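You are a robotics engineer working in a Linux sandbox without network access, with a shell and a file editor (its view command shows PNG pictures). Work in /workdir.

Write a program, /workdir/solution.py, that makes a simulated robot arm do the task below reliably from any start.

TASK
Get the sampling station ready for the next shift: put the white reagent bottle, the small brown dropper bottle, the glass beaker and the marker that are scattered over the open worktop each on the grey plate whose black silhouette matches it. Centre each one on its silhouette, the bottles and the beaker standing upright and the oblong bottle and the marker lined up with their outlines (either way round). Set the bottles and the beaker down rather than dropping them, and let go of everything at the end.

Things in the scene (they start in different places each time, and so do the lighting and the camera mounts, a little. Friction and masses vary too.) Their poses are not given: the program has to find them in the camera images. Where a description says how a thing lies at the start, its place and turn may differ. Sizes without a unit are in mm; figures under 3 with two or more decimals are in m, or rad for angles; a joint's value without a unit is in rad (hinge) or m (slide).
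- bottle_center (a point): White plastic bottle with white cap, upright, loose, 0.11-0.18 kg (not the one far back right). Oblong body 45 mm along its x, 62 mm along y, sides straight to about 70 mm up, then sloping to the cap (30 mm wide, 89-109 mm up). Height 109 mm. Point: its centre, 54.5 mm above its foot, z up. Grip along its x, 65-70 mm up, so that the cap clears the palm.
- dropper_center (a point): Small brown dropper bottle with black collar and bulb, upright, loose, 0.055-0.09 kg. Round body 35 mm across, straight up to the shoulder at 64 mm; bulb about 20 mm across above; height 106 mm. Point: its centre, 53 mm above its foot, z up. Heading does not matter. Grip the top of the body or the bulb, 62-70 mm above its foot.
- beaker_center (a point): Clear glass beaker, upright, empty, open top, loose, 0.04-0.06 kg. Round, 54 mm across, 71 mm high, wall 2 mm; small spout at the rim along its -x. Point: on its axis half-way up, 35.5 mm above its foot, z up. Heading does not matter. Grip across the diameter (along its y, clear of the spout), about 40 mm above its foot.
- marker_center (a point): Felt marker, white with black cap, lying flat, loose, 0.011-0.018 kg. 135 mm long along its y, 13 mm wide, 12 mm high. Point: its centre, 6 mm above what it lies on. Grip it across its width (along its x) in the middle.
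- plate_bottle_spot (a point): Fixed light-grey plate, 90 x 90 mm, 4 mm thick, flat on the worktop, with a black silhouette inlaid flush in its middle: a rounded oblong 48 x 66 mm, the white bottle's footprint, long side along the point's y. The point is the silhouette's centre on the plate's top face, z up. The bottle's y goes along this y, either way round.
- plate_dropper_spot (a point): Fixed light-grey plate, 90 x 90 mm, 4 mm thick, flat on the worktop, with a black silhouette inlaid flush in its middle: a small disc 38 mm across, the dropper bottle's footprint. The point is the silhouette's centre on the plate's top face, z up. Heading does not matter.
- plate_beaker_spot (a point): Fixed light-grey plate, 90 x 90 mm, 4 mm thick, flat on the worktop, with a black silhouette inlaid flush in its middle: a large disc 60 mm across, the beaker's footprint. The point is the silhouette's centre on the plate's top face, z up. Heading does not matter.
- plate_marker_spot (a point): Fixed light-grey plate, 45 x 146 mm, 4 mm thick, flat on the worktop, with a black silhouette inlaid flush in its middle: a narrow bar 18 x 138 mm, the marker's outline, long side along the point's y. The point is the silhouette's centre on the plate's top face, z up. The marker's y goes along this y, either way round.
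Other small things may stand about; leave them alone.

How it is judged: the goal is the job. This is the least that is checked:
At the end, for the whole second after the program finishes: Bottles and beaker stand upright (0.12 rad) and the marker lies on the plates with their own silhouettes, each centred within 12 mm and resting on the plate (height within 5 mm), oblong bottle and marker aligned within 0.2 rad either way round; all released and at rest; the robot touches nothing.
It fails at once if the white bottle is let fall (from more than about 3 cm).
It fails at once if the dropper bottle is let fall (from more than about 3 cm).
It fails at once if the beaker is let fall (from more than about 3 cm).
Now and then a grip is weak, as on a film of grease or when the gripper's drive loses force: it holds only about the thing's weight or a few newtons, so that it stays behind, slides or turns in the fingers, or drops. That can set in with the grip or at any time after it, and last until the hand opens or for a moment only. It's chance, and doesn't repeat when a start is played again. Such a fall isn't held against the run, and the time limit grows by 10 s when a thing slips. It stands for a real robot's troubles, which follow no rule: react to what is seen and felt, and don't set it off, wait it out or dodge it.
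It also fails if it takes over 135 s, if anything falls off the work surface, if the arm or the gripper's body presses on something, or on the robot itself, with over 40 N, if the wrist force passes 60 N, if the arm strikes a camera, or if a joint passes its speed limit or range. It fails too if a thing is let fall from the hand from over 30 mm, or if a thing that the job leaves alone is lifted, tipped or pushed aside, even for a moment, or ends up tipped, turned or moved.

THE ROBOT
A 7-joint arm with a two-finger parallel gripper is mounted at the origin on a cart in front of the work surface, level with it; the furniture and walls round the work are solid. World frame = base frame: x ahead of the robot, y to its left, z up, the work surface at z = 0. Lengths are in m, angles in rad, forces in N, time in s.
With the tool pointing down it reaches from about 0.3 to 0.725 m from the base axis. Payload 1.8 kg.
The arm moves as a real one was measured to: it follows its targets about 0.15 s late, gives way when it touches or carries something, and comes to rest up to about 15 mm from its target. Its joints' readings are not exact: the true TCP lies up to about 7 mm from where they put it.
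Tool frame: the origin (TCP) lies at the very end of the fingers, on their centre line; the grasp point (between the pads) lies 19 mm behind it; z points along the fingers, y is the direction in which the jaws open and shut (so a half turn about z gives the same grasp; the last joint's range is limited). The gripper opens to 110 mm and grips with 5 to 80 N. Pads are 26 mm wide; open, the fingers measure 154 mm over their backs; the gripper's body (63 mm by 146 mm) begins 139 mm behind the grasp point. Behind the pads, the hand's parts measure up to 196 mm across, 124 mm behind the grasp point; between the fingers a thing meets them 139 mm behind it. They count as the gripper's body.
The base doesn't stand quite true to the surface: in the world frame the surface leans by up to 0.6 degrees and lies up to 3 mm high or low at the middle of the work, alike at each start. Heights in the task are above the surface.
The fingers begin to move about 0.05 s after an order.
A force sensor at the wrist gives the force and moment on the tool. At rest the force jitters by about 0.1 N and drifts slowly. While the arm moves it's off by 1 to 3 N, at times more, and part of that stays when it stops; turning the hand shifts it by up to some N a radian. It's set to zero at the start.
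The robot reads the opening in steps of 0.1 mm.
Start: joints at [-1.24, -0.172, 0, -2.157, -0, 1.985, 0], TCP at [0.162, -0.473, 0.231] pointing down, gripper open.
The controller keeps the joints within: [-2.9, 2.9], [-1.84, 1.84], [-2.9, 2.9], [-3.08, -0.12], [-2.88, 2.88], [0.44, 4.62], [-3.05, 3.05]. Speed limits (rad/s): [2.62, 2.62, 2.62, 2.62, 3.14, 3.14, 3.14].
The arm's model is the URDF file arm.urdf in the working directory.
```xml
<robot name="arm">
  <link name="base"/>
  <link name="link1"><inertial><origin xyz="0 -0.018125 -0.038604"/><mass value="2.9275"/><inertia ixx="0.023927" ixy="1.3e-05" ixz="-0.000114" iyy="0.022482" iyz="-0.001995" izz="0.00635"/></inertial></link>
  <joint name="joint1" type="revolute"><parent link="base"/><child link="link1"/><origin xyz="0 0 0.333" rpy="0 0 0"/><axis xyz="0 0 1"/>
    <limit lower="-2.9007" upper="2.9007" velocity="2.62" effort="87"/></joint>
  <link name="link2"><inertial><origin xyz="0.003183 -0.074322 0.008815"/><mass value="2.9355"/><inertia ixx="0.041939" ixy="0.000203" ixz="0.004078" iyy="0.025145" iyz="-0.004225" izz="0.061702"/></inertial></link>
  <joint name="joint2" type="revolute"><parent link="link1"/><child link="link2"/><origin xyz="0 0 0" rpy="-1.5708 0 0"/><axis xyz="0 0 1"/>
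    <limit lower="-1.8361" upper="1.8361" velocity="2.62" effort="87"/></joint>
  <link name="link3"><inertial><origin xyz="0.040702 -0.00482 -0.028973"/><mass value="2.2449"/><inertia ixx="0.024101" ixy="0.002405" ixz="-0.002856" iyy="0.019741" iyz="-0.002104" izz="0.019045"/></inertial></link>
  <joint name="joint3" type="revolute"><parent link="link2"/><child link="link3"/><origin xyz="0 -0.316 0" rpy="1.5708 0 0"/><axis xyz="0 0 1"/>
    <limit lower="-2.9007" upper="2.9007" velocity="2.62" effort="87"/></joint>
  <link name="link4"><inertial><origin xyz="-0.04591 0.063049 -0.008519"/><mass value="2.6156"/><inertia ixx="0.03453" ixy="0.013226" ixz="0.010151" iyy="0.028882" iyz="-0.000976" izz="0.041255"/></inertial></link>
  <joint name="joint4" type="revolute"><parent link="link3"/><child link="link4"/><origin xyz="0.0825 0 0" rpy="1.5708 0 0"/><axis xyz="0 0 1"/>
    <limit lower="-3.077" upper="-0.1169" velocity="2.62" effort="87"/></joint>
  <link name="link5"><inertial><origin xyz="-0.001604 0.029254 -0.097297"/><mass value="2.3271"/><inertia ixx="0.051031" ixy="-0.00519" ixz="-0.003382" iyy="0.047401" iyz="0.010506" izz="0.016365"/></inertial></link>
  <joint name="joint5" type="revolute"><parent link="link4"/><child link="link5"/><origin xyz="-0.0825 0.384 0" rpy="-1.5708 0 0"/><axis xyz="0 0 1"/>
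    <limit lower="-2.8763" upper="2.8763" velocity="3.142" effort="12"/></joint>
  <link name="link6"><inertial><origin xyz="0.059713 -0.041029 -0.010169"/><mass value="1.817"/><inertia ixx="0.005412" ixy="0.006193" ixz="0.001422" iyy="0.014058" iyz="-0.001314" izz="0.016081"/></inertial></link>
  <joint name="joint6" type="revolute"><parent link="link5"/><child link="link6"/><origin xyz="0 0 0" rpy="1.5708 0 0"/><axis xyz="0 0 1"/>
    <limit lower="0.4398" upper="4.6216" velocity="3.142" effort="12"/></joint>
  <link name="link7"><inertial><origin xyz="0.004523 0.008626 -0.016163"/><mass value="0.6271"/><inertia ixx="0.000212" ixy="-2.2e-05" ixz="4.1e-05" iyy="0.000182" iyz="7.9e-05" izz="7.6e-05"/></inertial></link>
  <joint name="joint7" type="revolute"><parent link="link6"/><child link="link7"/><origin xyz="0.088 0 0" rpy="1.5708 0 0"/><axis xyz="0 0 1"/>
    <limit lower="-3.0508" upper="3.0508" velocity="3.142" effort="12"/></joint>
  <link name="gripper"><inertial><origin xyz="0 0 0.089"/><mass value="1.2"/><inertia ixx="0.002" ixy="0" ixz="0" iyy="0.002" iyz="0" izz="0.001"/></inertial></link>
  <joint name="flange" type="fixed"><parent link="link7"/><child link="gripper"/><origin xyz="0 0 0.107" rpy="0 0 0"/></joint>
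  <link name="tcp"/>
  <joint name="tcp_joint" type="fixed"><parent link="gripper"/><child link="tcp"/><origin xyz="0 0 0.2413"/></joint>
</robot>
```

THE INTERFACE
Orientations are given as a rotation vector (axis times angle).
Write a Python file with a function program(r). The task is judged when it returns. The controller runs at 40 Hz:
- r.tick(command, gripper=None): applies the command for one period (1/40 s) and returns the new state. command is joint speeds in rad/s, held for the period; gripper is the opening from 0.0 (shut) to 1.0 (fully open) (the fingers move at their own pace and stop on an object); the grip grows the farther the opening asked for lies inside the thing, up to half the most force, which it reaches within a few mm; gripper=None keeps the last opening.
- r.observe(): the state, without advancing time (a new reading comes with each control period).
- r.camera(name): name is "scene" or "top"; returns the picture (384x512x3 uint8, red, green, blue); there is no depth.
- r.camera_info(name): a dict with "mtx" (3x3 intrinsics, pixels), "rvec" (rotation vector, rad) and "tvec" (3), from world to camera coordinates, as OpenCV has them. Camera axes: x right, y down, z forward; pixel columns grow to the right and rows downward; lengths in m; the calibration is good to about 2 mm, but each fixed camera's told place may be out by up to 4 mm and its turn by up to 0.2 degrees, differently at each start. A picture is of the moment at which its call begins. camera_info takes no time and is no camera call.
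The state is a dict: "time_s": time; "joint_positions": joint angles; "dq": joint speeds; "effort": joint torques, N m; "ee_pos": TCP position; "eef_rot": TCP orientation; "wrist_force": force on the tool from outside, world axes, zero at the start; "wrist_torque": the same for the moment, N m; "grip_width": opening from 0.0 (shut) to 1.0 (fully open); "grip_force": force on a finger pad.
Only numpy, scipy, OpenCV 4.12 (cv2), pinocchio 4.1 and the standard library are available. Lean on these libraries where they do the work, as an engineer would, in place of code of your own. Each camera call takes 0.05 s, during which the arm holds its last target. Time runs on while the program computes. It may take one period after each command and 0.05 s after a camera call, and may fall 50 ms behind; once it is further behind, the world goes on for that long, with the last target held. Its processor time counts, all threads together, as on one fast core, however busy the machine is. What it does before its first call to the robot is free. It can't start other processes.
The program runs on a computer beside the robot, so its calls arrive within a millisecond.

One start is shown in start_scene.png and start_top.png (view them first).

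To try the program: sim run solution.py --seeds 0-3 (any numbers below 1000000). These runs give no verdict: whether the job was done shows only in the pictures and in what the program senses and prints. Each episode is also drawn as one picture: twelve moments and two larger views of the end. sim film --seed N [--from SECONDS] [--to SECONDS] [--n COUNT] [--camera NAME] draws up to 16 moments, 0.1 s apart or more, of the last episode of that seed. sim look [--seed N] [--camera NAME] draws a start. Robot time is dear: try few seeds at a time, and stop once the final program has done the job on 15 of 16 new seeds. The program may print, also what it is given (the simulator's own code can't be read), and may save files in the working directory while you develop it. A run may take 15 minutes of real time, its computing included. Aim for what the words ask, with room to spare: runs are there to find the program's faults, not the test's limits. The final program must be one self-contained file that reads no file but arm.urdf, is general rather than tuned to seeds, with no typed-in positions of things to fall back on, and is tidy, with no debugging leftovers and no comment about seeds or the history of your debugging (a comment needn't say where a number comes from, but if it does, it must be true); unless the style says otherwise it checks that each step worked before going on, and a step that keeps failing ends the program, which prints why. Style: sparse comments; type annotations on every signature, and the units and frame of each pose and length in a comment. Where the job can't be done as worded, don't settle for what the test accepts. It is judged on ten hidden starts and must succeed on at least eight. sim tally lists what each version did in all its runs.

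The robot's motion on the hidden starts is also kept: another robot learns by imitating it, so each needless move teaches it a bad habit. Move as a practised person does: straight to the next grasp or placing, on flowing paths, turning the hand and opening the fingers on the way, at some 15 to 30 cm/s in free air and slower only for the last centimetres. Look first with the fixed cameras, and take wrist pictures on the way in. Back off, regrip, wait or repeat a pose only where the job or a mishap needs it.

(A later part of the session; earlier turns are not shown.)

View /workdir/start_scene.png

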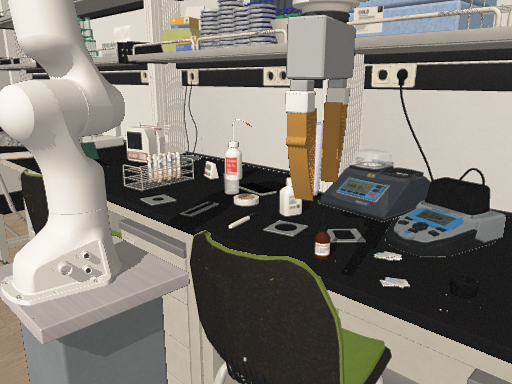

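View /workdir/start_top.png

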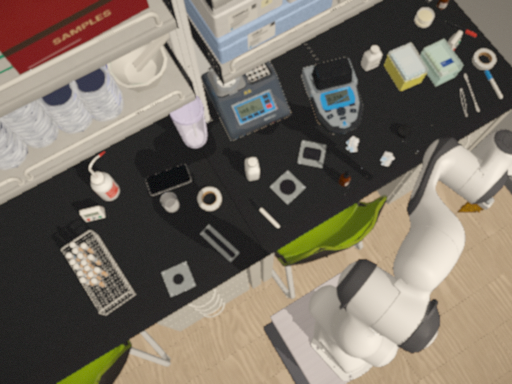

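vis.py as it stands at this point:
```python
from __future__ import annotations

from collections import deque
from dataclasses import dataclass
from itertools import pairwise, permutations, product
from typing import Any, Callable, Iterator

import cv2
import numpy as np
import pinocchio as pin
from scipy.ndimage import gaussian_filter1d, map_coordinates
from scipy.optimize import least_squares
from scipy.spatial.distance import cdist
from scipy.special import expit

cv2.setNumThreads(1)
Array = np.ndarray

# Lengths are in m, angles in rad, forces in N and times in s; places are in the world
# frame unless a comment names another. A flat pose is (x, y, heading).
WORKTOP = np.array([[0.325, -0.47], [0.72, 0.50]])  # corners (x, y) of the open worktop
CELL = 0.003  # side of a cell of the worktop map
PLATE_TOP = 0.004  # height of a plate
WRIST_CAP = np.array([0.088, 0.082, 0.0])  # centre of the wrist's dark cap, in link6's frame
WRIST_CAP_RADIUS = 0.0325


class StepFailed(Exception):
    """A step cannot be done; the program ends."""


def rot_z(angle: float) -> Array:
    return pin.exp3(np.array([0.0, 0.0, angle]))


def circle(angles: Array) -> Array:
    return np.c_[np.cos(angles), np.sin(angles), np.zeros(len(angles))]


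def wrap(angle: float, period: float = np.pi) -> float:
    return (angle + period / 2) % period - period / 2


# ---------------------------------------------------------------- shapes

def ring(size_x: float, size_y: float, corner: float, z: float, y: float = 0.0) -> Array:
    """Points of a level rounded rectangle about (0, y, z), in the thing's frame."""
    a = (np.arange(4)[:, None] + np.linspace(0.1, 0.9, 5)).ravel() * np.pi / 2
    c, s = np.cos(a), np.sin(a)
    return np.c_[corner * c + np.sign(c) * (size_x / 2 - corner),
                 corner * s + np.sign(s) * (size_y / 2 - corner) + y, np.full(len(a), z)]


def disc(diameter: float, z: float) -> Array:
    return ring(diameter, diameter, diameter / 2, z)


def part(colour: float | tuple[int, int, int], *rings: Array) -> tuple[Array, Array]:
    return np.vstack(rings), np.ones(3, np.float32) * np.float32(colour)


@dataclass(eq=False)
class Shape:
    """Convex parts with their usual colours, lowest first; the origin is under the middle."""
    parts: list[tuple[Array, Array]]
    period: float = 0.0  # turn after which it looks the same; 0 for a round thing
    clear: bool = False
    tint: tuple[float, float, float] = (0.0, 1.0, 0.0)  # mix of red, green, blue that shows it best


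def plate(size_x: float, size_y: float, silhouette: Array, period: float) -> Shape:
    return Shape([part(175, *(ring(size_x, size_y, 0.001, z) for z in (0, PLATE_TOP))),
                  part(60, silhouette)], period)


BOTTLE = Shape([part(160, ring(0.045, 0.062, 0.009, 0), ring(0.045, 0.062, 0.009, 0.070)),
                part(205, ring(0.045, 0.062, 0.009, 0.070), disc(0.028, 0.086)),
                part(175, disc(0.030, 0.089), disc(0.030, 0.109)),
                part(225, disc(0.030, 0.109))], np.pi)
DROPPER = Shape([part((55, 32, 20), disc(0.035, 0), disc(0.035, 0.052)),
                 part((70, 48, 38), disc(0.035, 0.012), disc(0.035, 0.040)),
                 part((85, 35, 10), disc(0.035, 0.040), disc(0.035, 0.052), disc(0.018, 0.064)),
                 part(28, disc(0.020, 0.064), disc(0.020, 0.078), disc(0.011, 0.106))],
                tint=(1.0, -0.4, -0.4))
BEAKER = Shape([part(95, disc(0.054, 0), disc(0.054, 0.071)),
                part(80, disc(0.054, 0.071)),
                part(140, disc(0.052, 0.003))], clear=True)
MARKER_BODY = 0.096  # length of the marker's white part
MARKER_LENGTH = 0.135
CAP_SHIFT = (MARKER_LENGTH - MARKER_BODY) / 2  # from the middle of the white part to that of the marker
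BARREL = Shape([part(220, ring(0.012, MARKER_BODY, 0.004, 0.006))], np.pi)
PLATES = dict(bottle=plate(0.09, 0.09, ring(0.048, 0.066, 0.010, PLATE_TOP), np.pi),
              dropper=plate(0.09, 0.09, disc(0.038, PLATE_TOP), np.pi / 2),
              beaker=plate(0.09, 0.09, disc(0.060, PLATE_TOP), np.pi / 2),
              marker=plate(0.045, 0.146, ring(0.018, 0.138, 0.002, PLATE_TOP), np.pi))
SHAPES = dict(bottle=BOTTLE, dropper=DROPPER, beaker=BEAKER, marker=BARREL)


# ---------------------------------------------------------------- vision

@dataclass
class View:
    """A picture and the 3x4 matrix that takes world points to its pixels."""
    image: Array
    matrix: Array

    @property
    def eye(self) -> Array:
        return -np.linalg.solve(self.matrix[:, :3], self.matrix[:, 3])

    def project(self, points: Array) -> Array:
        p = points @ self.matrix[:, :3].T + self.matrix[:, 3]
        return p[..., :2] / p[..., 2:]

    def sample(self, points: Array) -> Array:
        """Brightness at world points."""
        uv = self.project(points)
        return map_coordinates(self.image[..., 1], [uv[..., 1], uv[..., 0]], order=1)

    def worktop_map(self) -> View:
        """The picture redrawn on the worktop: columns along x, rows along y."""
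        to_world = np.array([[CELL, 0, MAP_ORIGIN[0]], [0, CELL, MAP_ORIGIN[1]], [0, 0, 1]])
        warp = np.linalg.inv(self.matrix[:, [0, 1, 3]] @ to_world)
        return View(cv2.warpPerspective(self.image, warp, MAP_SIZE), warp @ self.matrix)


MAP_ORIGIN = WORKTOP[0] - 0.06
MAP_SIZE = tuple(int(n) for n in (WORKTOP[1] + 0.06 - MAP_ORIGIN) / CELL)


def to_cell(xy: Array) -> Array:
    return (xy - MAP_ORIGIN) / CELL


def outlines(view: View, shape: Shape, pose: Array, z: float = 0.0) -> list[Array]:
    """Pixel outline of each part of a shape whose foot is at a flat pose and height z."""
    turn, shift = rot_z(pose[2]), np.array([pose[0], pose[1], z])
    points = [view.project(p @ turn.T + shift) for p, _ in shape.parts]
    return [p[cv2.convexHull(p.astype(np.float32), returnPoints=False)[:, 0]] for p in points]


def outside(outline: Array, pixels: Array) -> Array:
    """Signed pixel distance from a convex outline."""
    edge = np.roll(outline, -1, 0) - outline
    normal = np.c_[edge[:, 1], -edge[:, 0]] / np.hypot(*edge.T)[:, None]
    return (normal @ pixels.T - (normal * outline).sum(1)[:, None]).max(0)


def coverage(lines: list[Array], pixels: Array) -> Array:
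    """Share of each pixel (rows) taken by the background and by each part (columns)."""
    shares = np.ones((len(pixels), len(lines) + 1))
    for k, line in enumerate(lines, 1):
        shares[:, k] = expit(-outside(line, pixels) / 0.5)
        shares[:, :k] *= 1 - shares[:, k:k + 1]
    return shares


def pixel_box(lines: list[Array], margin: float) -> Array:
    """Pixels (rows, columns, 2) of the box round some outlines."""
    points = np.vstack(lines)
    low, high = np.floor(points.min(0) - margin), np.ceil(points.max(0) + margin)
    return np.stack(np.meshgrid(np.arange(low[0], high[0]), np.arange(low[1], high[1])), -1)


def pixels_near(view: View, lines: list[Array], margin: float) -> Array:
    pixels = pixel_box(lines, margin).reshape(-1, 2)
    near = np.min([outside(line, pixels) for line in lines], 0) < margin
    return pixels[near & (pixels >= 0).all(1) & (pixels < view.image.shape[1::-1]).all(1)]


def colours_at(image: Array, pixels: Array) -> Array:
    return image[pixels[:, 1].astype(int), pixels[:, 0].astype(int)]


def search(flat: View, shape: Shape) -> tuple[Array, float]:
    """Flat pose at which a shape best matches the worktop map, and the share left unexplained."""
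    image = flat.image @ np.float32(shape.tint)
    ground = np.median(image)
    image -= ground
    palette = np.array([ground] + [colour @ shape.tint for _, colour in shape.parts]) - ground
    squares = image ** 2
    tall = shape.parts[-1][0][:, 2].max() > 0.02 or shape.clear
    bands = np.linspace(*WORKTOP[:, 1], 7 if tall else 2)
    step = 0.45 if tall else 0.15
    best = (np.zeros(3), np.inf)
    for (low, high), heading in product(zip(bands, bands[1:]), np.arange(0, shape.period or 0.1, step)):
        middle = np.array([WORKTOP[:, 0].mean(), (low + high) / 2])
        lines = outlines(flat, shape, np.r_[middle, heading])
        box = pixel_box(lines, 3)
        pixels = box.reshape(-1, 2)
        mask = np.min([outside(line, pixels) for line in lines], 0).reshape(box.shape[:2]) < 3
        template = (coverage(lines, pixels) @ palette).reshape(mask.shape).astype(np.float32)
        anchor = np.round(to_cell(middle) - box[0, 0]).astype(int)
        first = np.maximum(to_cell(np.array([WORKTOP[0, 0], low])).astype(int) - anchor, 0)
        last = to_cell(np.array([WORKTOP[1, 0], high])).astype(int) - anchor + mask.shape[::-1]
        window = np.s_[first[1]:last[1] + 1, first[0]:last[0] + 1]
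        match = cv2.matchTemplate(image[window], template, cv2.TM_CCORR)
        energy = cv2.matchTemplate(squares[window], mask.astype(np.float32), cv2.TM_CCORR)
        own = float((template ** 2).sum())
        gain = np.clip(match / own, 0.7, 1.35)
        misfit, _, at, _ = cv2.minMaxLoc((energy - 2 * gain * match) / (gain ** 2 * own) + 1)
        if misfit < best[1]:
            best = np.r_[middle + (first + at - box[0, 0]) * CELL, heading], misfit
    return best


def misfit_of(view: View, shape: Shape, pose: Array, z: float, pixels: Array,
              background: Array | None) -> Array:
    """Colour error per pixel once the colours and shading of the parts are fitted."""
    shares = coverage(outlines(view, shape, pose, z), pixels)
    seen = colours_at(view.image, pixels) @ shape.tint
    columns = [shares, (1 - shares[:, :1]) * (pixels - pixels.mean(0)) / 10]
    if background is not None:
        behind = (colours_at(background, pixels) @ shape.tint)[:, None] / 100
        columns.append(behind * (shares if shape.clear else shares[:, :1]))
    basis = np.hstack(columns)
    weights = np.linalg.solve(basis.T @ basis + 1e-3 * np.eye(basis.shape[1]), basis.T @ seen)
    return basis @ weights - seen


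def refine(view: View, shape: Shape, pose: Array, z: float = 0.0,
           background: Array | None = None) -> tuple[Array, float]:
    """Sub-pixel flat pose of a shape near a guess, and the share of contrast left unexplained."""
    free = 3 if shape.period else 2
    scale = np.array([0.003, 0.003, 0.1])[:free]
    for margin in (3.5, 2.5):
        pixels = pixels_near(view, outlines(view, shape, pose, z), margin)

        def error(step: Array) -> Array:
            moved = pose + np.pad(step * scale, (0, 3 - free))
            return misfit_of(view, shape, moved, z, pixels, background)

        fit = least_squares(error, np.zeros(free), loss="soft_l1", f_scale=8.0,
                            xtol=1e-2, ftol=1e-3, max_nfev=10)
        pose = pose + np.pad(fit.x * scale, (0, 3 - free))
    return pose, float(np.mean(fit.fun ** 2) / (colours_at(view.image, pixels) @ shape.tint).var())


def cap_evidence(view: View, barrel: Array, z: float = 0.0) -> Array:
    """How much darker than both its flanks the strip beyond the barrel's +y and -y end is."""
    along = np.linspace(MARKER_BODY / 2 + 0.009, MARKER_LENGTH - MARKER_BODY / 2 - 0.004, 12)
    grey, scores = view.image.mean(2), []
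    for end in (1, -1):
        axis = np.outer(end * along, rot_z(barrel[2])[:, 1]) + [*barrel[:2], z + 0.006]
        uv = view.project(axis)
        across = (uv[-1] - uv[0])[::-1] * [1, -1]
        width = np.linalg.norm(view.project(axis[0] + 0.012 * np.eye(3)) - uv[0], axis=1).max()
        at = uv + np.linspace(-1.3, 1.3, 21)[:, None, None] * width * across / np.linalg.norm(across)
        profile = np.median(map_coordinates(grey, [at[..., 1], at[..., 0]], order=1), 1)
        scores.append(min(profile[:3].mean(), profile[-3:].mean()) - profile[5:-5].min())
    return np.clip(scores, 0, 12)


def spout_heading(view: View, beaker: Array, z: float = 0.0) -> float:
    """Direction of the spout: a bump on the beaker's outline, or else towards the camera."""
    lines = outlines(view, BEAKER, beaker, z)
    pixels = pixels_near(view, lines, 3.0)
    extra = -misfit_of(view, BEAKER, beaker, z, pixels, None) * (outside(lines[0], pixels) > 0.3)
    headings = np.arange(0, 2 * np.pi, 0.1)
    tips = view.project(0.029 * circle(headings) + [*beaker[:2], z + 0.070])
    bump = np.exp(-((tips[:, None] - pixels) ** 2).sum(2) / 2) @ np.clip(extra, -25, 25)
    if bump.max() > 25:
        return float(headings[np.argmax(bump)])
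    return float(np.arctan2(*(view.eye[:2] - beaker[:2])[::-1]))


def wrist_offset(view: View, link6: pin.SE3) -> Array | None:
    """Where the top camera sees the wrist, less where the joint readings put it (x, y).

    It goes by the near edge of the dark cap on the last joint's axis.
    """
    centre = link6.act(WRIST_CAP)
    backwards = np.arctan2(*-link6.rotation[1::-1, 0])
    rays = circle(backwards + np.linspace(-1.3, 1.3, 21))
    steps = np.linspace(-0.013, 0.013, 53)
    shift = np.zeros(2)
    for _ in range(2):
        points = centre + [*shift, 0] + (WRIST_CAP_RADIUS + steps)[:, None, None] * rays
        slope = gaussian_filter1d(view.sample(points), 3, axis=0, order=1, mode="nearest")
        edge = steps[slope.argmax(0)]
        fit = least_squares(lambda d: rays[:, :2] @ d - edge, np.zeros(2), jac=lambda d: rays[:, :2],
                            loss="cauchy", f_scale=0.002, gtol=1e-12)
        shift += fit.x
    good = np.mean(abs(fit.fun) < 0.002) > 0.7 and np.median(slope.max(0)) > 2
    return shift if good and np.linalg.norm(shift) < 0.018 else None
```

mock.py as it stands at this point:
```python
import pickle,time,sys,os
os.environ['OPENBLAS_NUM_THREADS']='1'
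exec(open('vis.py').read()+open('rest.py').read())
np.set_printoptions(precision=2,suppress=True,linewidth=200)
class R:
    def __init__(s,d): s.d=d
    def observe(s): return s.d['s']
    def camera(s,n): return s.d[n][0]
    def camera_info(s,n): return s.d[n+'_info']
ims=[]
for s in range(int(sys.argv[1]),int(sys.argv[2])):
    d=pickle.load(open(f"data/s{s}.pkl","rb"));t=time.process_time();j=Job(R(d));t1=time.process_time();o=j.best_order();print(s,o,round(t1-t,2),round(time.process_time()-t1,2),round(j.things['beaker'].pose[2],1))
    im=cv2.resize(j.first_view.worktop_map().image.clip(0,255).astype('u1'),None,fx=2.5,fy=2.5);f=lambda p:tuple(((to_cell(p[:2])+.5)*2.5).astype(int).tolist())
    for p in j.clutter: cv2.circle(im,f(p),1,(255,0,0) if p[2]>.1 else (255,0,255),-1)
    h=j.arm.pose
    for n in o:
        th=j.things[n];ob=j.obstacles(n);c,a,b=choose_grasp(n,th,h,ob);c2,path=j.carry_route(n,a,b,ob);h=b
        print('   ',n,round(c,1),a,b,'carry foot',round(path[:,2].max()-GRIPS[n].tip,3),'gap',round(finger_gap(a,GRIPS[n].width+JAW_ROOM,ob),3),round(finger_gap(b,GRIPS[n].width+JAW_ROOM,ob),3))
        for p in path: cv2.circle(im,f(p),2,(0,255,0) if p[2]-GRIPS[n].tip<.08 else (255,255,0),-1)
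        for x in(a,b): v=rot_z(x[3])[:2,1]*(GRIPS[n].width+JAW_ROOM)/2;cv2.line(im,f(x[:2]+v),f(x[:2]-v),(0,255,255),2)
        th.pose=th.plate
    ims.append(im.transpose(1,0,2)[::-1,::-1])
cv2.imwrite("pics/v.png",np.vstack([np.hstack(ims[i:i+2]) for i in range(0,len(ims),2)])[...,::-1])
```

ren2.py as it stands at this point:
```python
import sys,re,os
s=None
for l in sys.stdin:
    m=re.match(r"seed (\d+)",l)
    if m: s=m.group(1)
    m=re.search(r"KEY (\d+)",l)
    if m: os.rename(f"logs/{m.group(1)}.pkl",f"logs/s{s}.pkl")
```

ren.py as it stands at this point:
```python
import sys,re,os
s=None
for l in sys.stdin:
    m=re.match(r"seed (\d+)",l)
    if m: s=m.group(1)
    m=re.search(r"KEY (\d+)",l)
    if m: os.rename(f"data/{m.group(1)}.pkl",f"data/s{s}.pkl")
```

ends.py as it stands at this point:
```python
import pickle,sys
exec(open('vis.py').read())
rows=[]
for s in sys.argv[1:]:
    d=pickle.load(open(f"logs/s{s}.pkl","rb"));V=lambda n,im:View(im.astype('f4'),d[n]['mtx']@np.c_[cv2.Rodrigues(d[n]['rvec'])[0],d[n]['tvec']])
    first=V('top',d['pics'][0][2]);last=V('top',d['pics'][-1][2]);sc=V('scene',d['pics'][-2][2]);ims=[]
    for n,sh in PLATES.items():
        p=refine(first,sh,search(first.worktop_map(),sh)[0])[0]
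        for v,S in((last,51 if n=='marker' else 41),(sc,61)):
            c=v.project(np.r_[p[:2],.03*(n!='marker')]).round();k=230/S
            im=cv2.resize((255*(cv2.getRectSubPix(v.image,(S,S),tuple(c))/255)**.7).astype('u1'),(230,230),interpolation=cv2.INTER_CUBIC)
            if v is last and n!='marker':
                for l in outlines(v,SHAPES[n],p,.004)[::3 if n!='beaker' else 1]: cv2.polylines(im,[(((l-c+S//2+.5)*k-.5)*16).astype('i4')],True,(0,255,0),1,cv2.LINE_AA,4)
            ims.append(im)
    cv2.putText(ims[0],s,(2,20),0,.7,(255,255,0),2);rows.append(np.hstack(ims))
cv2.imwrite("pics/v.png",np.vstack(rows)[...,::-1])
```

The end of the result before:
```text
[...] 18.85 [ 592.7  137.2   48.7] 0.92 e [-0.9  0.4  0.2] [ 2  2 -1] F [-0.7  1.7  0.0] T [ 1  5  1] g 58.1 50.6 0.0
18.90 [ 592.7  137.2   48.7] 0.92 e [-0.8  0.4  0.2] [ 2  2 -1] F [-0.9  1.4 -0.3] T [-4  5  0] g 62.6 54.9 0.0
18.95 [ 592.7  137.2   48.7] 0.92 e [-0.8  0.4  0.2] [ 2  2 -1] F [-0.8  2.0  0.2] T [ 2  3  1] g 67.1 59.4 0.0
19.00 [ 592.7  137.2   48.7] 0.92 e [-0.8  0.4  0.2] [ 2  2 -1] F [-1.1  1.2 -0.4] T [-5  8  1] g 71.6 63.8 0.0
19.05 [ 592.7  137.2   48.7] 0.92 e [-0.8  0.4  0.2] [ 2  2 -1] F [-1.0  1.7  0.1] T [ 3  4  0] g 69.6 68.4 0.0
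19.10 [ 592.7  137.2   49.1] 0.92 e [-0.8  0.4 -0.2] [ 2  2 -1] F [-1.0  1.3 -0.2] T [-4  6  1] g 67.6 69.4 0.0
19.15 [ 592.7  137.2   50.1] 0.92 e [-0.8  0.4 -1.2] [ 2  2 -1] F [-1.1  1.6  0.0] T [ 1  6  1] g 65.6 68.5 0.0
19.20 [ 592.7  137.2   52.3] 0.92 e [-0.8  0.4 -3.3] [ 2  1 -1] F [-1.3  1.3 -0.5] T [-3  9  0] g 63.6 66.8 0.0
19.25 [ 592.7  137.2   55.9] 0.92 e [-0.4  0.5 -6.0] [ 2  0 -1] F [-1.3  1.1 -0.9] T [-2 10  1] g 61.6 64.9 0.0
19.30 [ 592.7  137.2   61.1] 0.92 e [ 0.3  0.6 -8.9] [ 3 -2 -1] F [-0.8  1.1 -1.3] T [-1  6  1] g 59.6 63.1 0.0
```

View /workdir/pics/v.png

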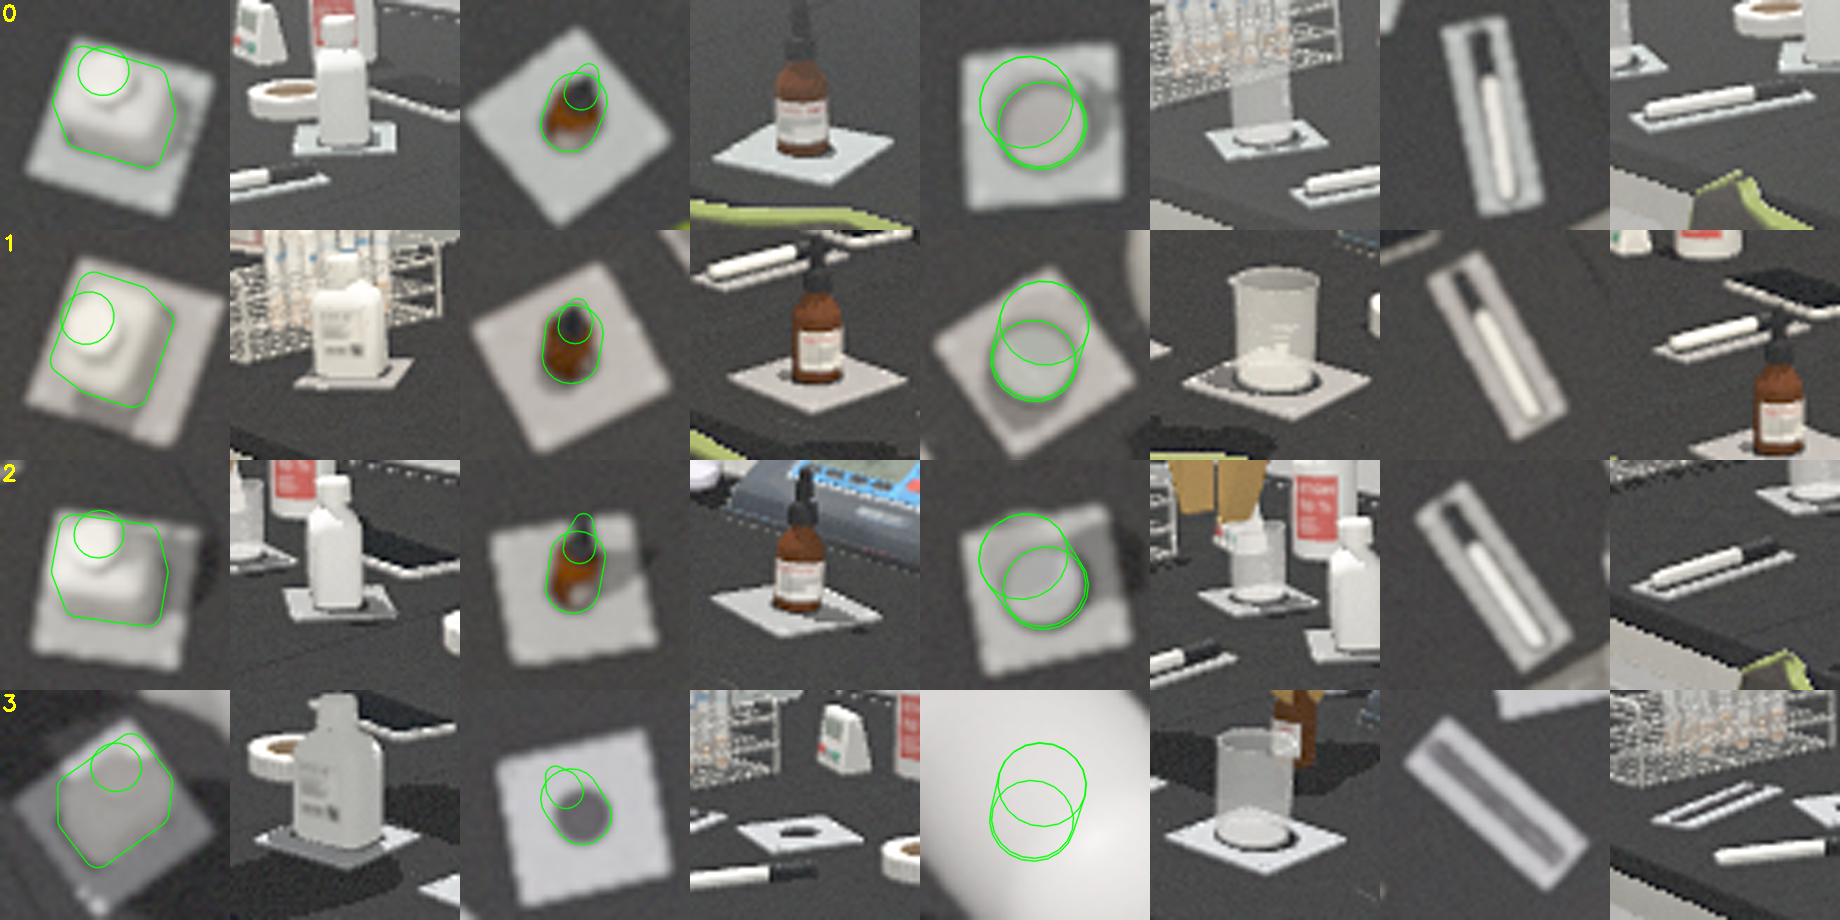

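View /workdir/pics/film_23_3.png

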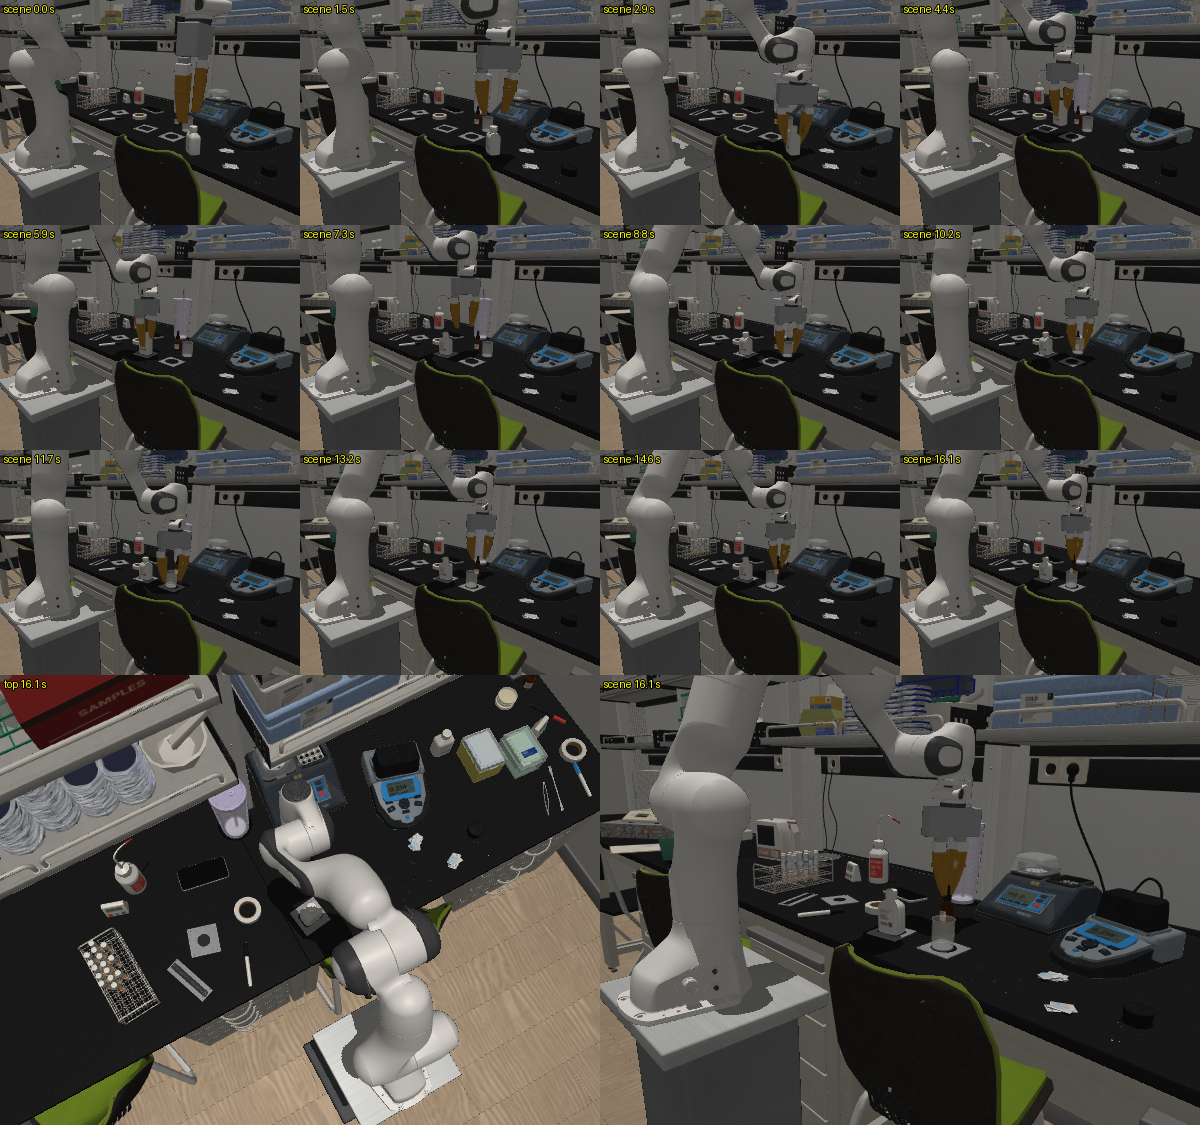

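```bash
cd /workdir; python - <<'E'
s=open('vis.py').read()
a=s.index("def misfit_of");b=s.index("def cap_evidence")
s=s[:a]+'''def unexplained(basis: Array, seen: Array) -> Array:
    weights = np.linalg.solve(basis.T @ basis + 1e-3 * np.eye(basis.shape[1]), basis.T @ seen)
    return seen - basis @ weights


def backdrop(view: View, shape: Shape, pixels: Array) -> Array:
    """Basis for what lies behind a thing: the bare worktop, shaded differently all round."""
    if view.bare is None:
        return np.ones((len(pixels), 1))
    angle = np.arctan2(*(pixels - pixels.mean(0)).T)[:, None] * np.arange(1, 4)
    behind = colours_at(view.bare, pixels) @ shape.tint / 100
    return behind[:, None] * np.c_[np.ones(len(pixels)), np.cos(angle), np.sin(angle)]


def misfit_of(view: View, shape: Shape, pose: Array, z: float, pixels: Array, behind: Array) -> Array:
    """Error per pixel once the colours and shading of the parts and the backdrop are fitted."""
    shares = coverage(outlines(view, shape, pose, z), pixels)
    through = shares[:, 0] + (shares[:, 1:] @ shape.clear if shape.clear else 0)
    shading = (1 - shares[:, :1]) * (pixels - pixels.mean(0)) / 10
    basis = np.c_[through[:, None] * behind, shares[:, 1:], shading]
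    return unexplained(basis, colours_at(view.image, pixels) @ shape.tint)


def refine(view: View, shape: Shape, pose: Array, z: float = 0.0) -> tuple[Array, float]:
    """Sub-pixel flat pose of a shape near a guess, and the share of contrast left unexplained."""
    free = 3 if shape.period else 2
    scale = np.array([0.003, 0.003, 0.1])[:free]
    for margin in (3.5, 2.5):
        pixels = pixels_near(view, outlines(view, shape, pose, z), margin)
        behind = backdrop(view, shape, pixels)

        def error(step: Array) -> Array:
            return misfit_of(view, shape, pose + np.pad(step * scale, (0, 3 - free)), z, pixels, behind)

        fit = least_squares(error, np.zeros(free), loss="soft_l1", f_scale=8.0,
                            xtol=1e-2, ftol=1e-3, max_nfev=10)
        pose = pose + np.pad(fit.x * scale, (0, 3 - free))
    contrast = unexplained(behind, colours_at(view.image, pixels) @ shape.tint)
    return pose, float(np.mean(fit.fun ** 2) / np.mean(contrast ** 2))


'''+s[b:]
s=s.replace("    clear: bool = False\n","    clear: tuple[float, ...] = ()  # share of the light that each part lets through\n").replace("clear=True","clear=(0.55, 0.7, 0.25)").replace(" > 0.02 or shape.clear"," > 0.02 or bool(shape.clear)")
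s=s.replace('''    matrix: Array

''','''    matrix: Array
    bare: Array | None = None  # the same view without the loose things

''')
s=s.replace("extra = -misfit_of(view, BEAKER, beaker, z, pixels, None) * (outside(lines[0], pixels) > 0.3)","extra = misfit_of(view, BEAKER, beaker, z, pixels, backdrop(view, BEAKER, pixels))\n    extra *= outside(lines[0], pixels) > 0.3")
open('vis.py','w').write(s)
E
cat > chk.py <<'E'
import os;os.environ['OPENBLAS_NUM_THREADS']='1'
import pickle,sys,time
exec(open('vis.py').read())
np.set_printoptions(precision=1,suppress=True,linewidth=220,floatmode='fixed',sign=' ')
for s in sys.argv[1:]:
    d=pickle.load(open(f"logs/s{s}.pkl","rb"));V=lambda n,im:View(im.astype('f4'),d[n]['mtx']@np.c_[cv2.Rodrigues(d[n]['rvec'])[0],d[n]['tvec']])
    first=V('top',d['pics'][0][2]);last=V('top',d['pics'][-1][2]);last.bare=first.image;o=[]
    for n,sh in PLATES.items():
        if n=='marker':continue
        p=refine(first,sh,search(first.worktop_map(),sh)[0])[0]
        for dp in ([0,0,0],[.01,.008,.2]):
            t=time.process_time();q,m=refine(last,SHAPES[n],p+dp,.004);o.append(f"{(q-p)[:2]*1e3} {(q-p)[2]*(n=='bottle'):.2f} {m:.2f}")
    print(s,' | '.join(o),round(time.process_time()-t,3))
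E
python chk.py 0 1 2 3
```

```text
0 [-3.4 -0.1] -0.02 0.01 | [-3.4 -0.1] -0.02 0.01 | [-2.1  1.6] 0.00 0.06 | [-2.1  1.6] 0.00 0.06 | [-2.1 -0.4] 0.00 0.02 | [-2.3 -0.3] 0.00 0.02 0.047
1 [-5.3  0.6] -0.02 0.01 | [ 11.9   9.8] -0.10 0.16 | [ 1.2  2.1] 0.00 0.05 | [ 1.2  2.1] 0.00 0.05 | [-0.9  0.1] 0.00 0.02 | [-0.9  0.3] 0.00 0.02 0.027
2 [-2.3  4.0] -0.08 0.02 | [-2.3  4.0] -0.08 0.02 | [ 1.0 -1.1] 0.00 0.07 | [ 1.0 -1.1] 0.00 0.07 | [ 3.5  2.5] 0.00 0.03 | [ 3.4  2.5] 0.00 0.03 0.033
3 [-11.4   5.7] 0.20 0.03 | [-11.4   6.2] 0.19 0.03 | [-12.0  -1.2] 0.00 4.75 | [-6.3 -0.9] 0.00 6.50 | [ 2.4 -2.3] 0.00 0.23 | [ 2.7 -1.9] 0.00 0.24 0.053
```

```bash
cd /workdir; cat > fitb.py <<'E'
import os;os.environ['OPENBLAS_NUM_THREADS']='1'
import pickle,sys,time
exec(open('vis.py').read())
from scipy.optimize import minimize
np.set_printoptions(precision=1,suppress=True,linewidth=220)
def view(d,n):
    i=d[n+'_info'];return View(np.mean(d[n],0).astype('f4'),i['mtx']@np.c_[cv2.Rodrigues(i['rvec'])[0],i['tvec']])
T=[];ims=[]
for s in range(16):
    d=pickle.load(open(f"data/s{s}.pkl","rb"));top=view(d,'top');p=refine(top,BOTTLE,search(top.worktop_map(),BOTTLE)[0])[0]
    if s!=5:T.append((top,p))
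    if s in(0,3,5,11,13,9):
        sc=view(d,'scene');q=refine(sc,BOTTLE,p)[0];c=sc.project(np.r_[p[:2],.055]).round();S=65;k=9
        im=cv2.resize(cv2.getRectSubPix(d['scene'][0],(S,S),tuple(c)),(S*k,S*k),interpolation=cv2.INTER_CUBIC)
        for l in outlines(sc,BOTTLE,q): cv2.polylines(im,[(((l-c+S//2+.5)*k-.5)*16).astype('i4')],True,(0,255,0),1,cv2.LINE_AA,4)
        ims.append(im)
cv2.imwrite("pics/v.png",np.vstack([np.hstack(ims[:3]),np.hstack(ims[3:])])[...,::-1])
def mk(x):
    w,l,c,h,sd,sh,cd,ct=x/1e3
    return Shape([part(160,ring(w,l,c,0),ring(w,l,c,h)),part(205,ring(w,l,c,h),disc(sd,sh)),part(175,disc(cd,.089),disc(cd,ct)),part(225,disc(cd,ct))],np.pi)
x0=np.array([45,62,9,70,28,86,30,109.]);PX=[pixels_near(t,outlines(t,BOTTLE,p),2.5) for t,p in T]
def res(v):
    sh=mk(x0+v[:8]);return np.concatenate([misfit_of(t,sh,p+v[8+3*i:11+3*i]*[.001,.001,.03],0,px,np.ones((len(px),1))) for i,((t,p),px) in enumerate(zip(T,PX))]+[v[:8]*3])
r=least_squares(res,np.zeros(8+3*len(T)),max_nfev=8);print(x0+r.x[:8],res(r.x*0).std(),r.fun.std(),r.x[8:].reshape(-1,3).mean(0))
E
python fitb.py
```

View /workdir/pics/v.png

```text
[ 43.8  62.3  12.3  65.1  30.6  87.1  31.8 100.7] 10.476640367500346 8.033547374518907 [ 1.5 -0.6  0.1]
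```

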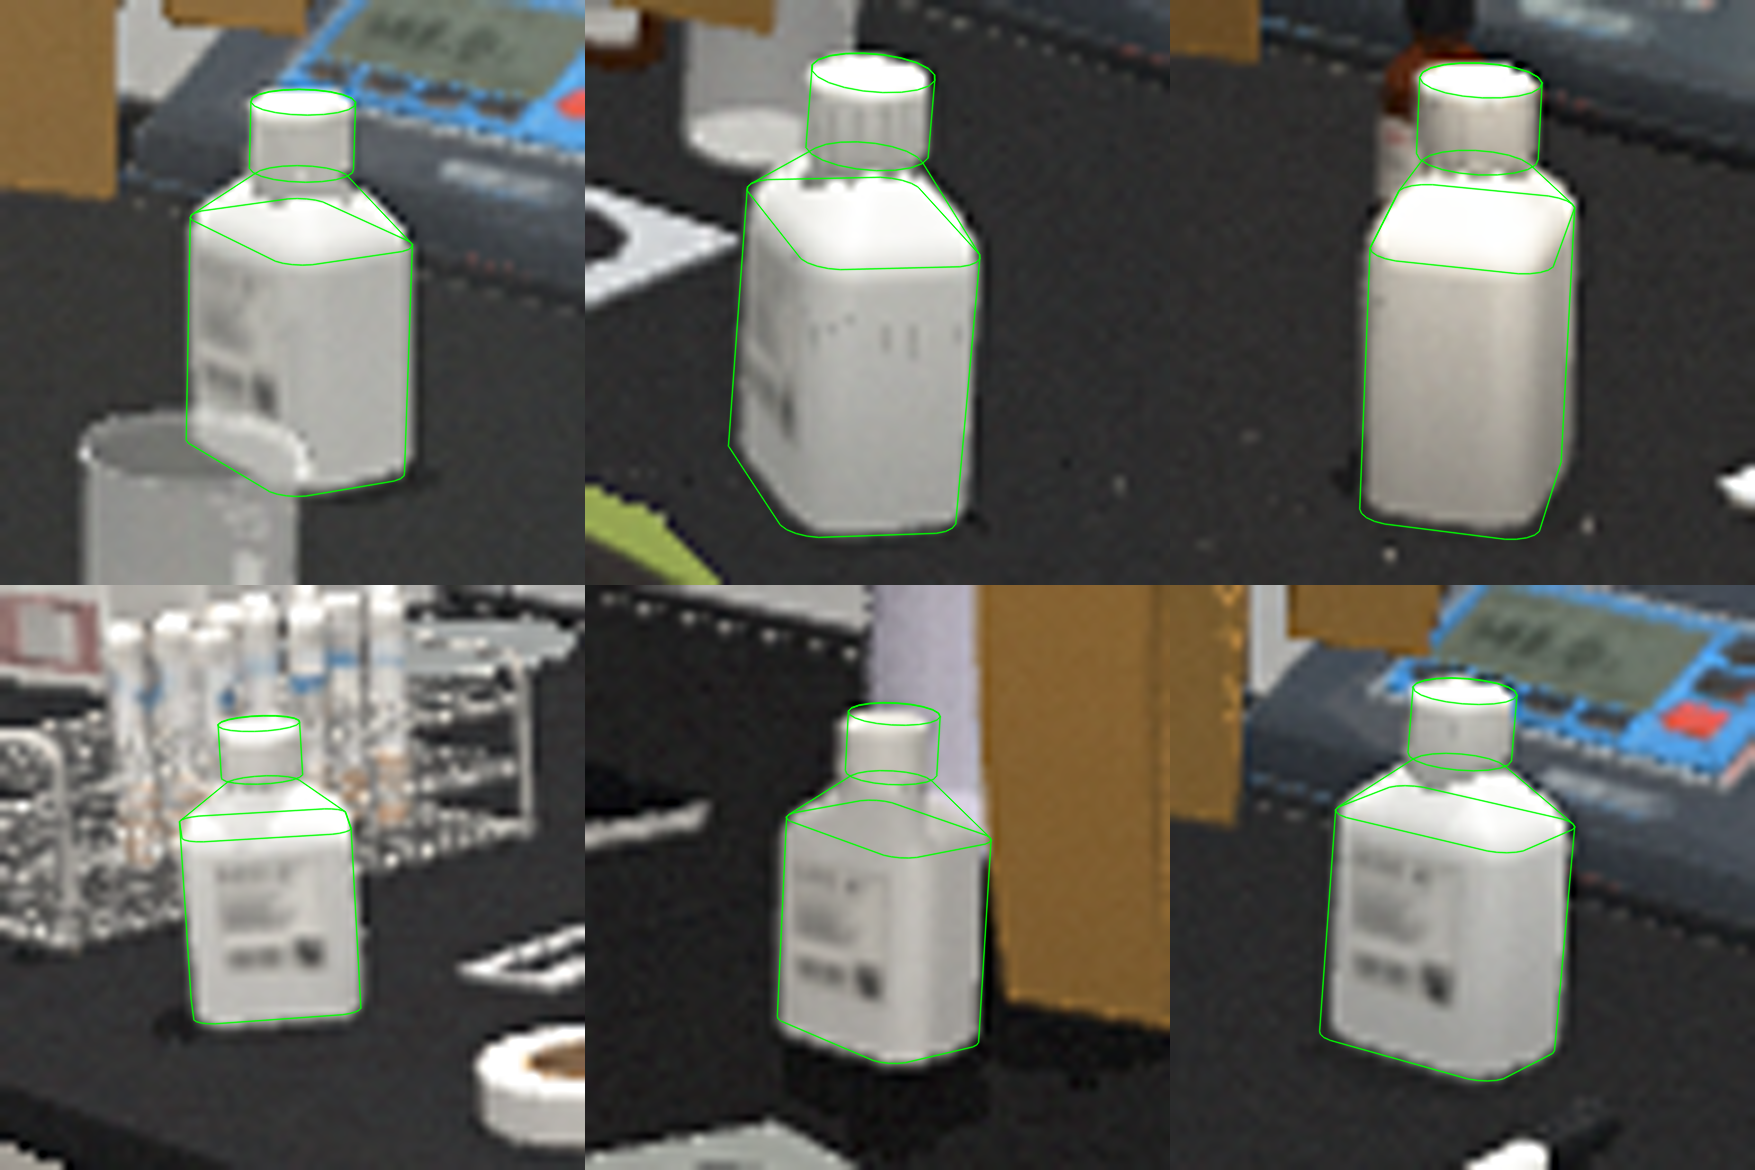

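```bash
cd /workdir; python - <<'E'
s=open('vis.py').read()
a=s.index("BOTTLE = Shape");b=s.index("DROPPER = Shape")
s=s[:a]+'''BOTTLE = Shape([part(160, ring(0.044, 0.062, 0.012, 0.002), ring(0.044, 0.062, 0.012, 0.067)),
                part(205, ring(0.044, 0.062, 0.012, 0.067), disc(0.030, 0.085)),
                part(175, disc(0.031, 0.085), disc(0.031, 0.108)),
                part(225, disc(0.031, 0.108))], np.pi)
'''+s[b:]
s=s.replace('''def refine(view: View, shape: Shape, pose: Array, z: float = 0.0) -> tuple[Array, float]:
    """Sub-pixel flat pose of a shape near a guess, and the share of contrast left unexplained."""
''','''def refine(view: View, shape: Shape, guess: Array, z: float = 0.0, trust: float = 0.0) -> tuple[Array, float]:
    """Sub-pixel flat pose of a shape near a guess, and the share of contrast left unexplained.

    `trust` holds the pose to the guess where the picture says little.
    """
    pose = guess
''')
s=s.replace('''            return misfit_of(view, shape, pose + np.pad(step * scale, (0, 3 - free)), z, pixels, behind)
''','''            moved = pose + np.pad(step * scale, (0, 3 - free))
            pull = np.tile(trust * (moved - guess)[:free] / scale, 20)
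            return np.r_[misfit_of(view, shape, moved, z, pixels, behind), pull]
''').replace("np.mean(fit.fun ** 2) / np.mean(contrast","np.mean(fit.fun[:len(pixels)] ** 2) / np.mean(contrast")
s=s.replace('''def search(flat: View, shape: Shape) -> tuple[Array, float]:
    """Flat pose at which a shape best matches the worktop map, and the share left unexplained."""''','''def search(flat: View, shape: Shape) -> tuple[Array, float]:
    """Flat pose at which a shape best matches the worktop map, and the share left unexplained."""''')
s=s.replace('''def pixel_box(''','''def mask_of(view: View, lines: list[Array], margin: int) -> Array:
    """The pixels within `margin` pixels of some outlines."""
    mask = np.zeros(view.image.shape[:2], np.uint8)
    for line in lines:
        cv2.fillConvexPoly(mask, line.round().astype(np.int32), 1)
    return cv2.dilate(mask, cv2.getStructuringElement(cv2.MORPH_ELLIPSE, (2 * margin + 1,) * 2)) > 0


def pixel_box(''')
open('vis.py','w').write(s)
s=open('chk.py').read()
s=s.replace("for dp in ([0,0,0],[.01,.008,.2]):","for dp,tr in (([0,0,0],0),([0,0,0],1.5),([.008,.008,0],1.5),([-.008,-.008,0],1.5)):").replace("p+dp,.004)","p+dp,.004,tr)").replace("if n=='marker':continue","if n!=os.environ['N']:continue")
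open('chk.py','w').write(s)
E
for n in bottle beaker dropper; do N=$n python chk.py 0 1 2 3; done
```

```text
0 [-2.8 -0.1] -0.01 0.01 | [-2.8 -0.1] -0.01 0.01 | [-2.8 -0.1] -0.01 0.01 | [-2.8 -0.1] -0.01 0.01 0.051
1 [-5.1  0.4] -0.02 0.01 | [-5.1  0.4] -0.02 0.01 | [-5.1  0.3] -0.02 0.01 | [-5.1  0.3] -0.02 0.01 0.051
2 [-1.8  3.7] -0.11 0.02 | [-1.8  3.7] -0.11 0.02 | [-1.7  3.8] -0.10 0.02 | [-1.8  3.7] -0.11 0.02 0.047
3 [-10.7   4.6] 0.11 0.03 | [-10.5   4.5] 0.10 0.03 | [-10.5   4.8] 0.10 0.03 | [-10.4   4.5] 0.03 0.03 0.04
0 [-2.1 -0.4] 0.00 0.02 | [-1.9 -0.4] 0.00 0.02 | [-2.1 -0.3] 0.00 0.02 | [-2.4 -0.4] 0.00 0.02 0.051
1 [-0.9  0.1] 0.00 0.02 | [-0.9  0.1] 0.00 0.02 | [-0.9  0.4] 0.00 0.02 | [-1.2  0.2] 0.00 0.02 0.029
2 [ 3.5  2.5] 0.00 0.03 | [ 3.5  2.5] 0.00 0.03 | [ 3.5  2.5] 0.00 0.03 | [ 3.5  2.5] 0.00 0.03 0.032
3 [ 2.4 -2.3] 0.00 0.23 | [ 2.4 -2.3] 0.00 0.23 | [ 2.7 -2.1] 0.00 0.24 | [ 2.3 -2.4] 0.00 0.24 0.041
0 [-2.1  1.6] 0.00 0.06 | [-2.0  1.5] 0.00 0.06 | [-2.0  1.6] 0.00 0.06 | [-2.1  1.4] 0.00 0.06 0.04
1 [ 1.2  2.1] 0.00 0.05 | [ 1.2  2.1] 0.00 0.05 | [ 1.3  2.2] 0.00 0.05 | [ 1.1  2.0] 0.00 0.05 0.034
2 [ 1.0 -1.1] 0.00 0.07 | [ 1.0 -1.1] 0.00 0.07 | [ 1.2 -1.1] 0.00 0.07 | [ 0.9 -1.3] 0.00 0.07 0.036
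3 [-12.0  -1.2] 0.00 4.75 | [-4.3 -0.4] 0.00 6.89 | [ 2.5  3.7] 0.00 9.48 | [-11.4  -2.5] 0.00 4.78 0.035
```

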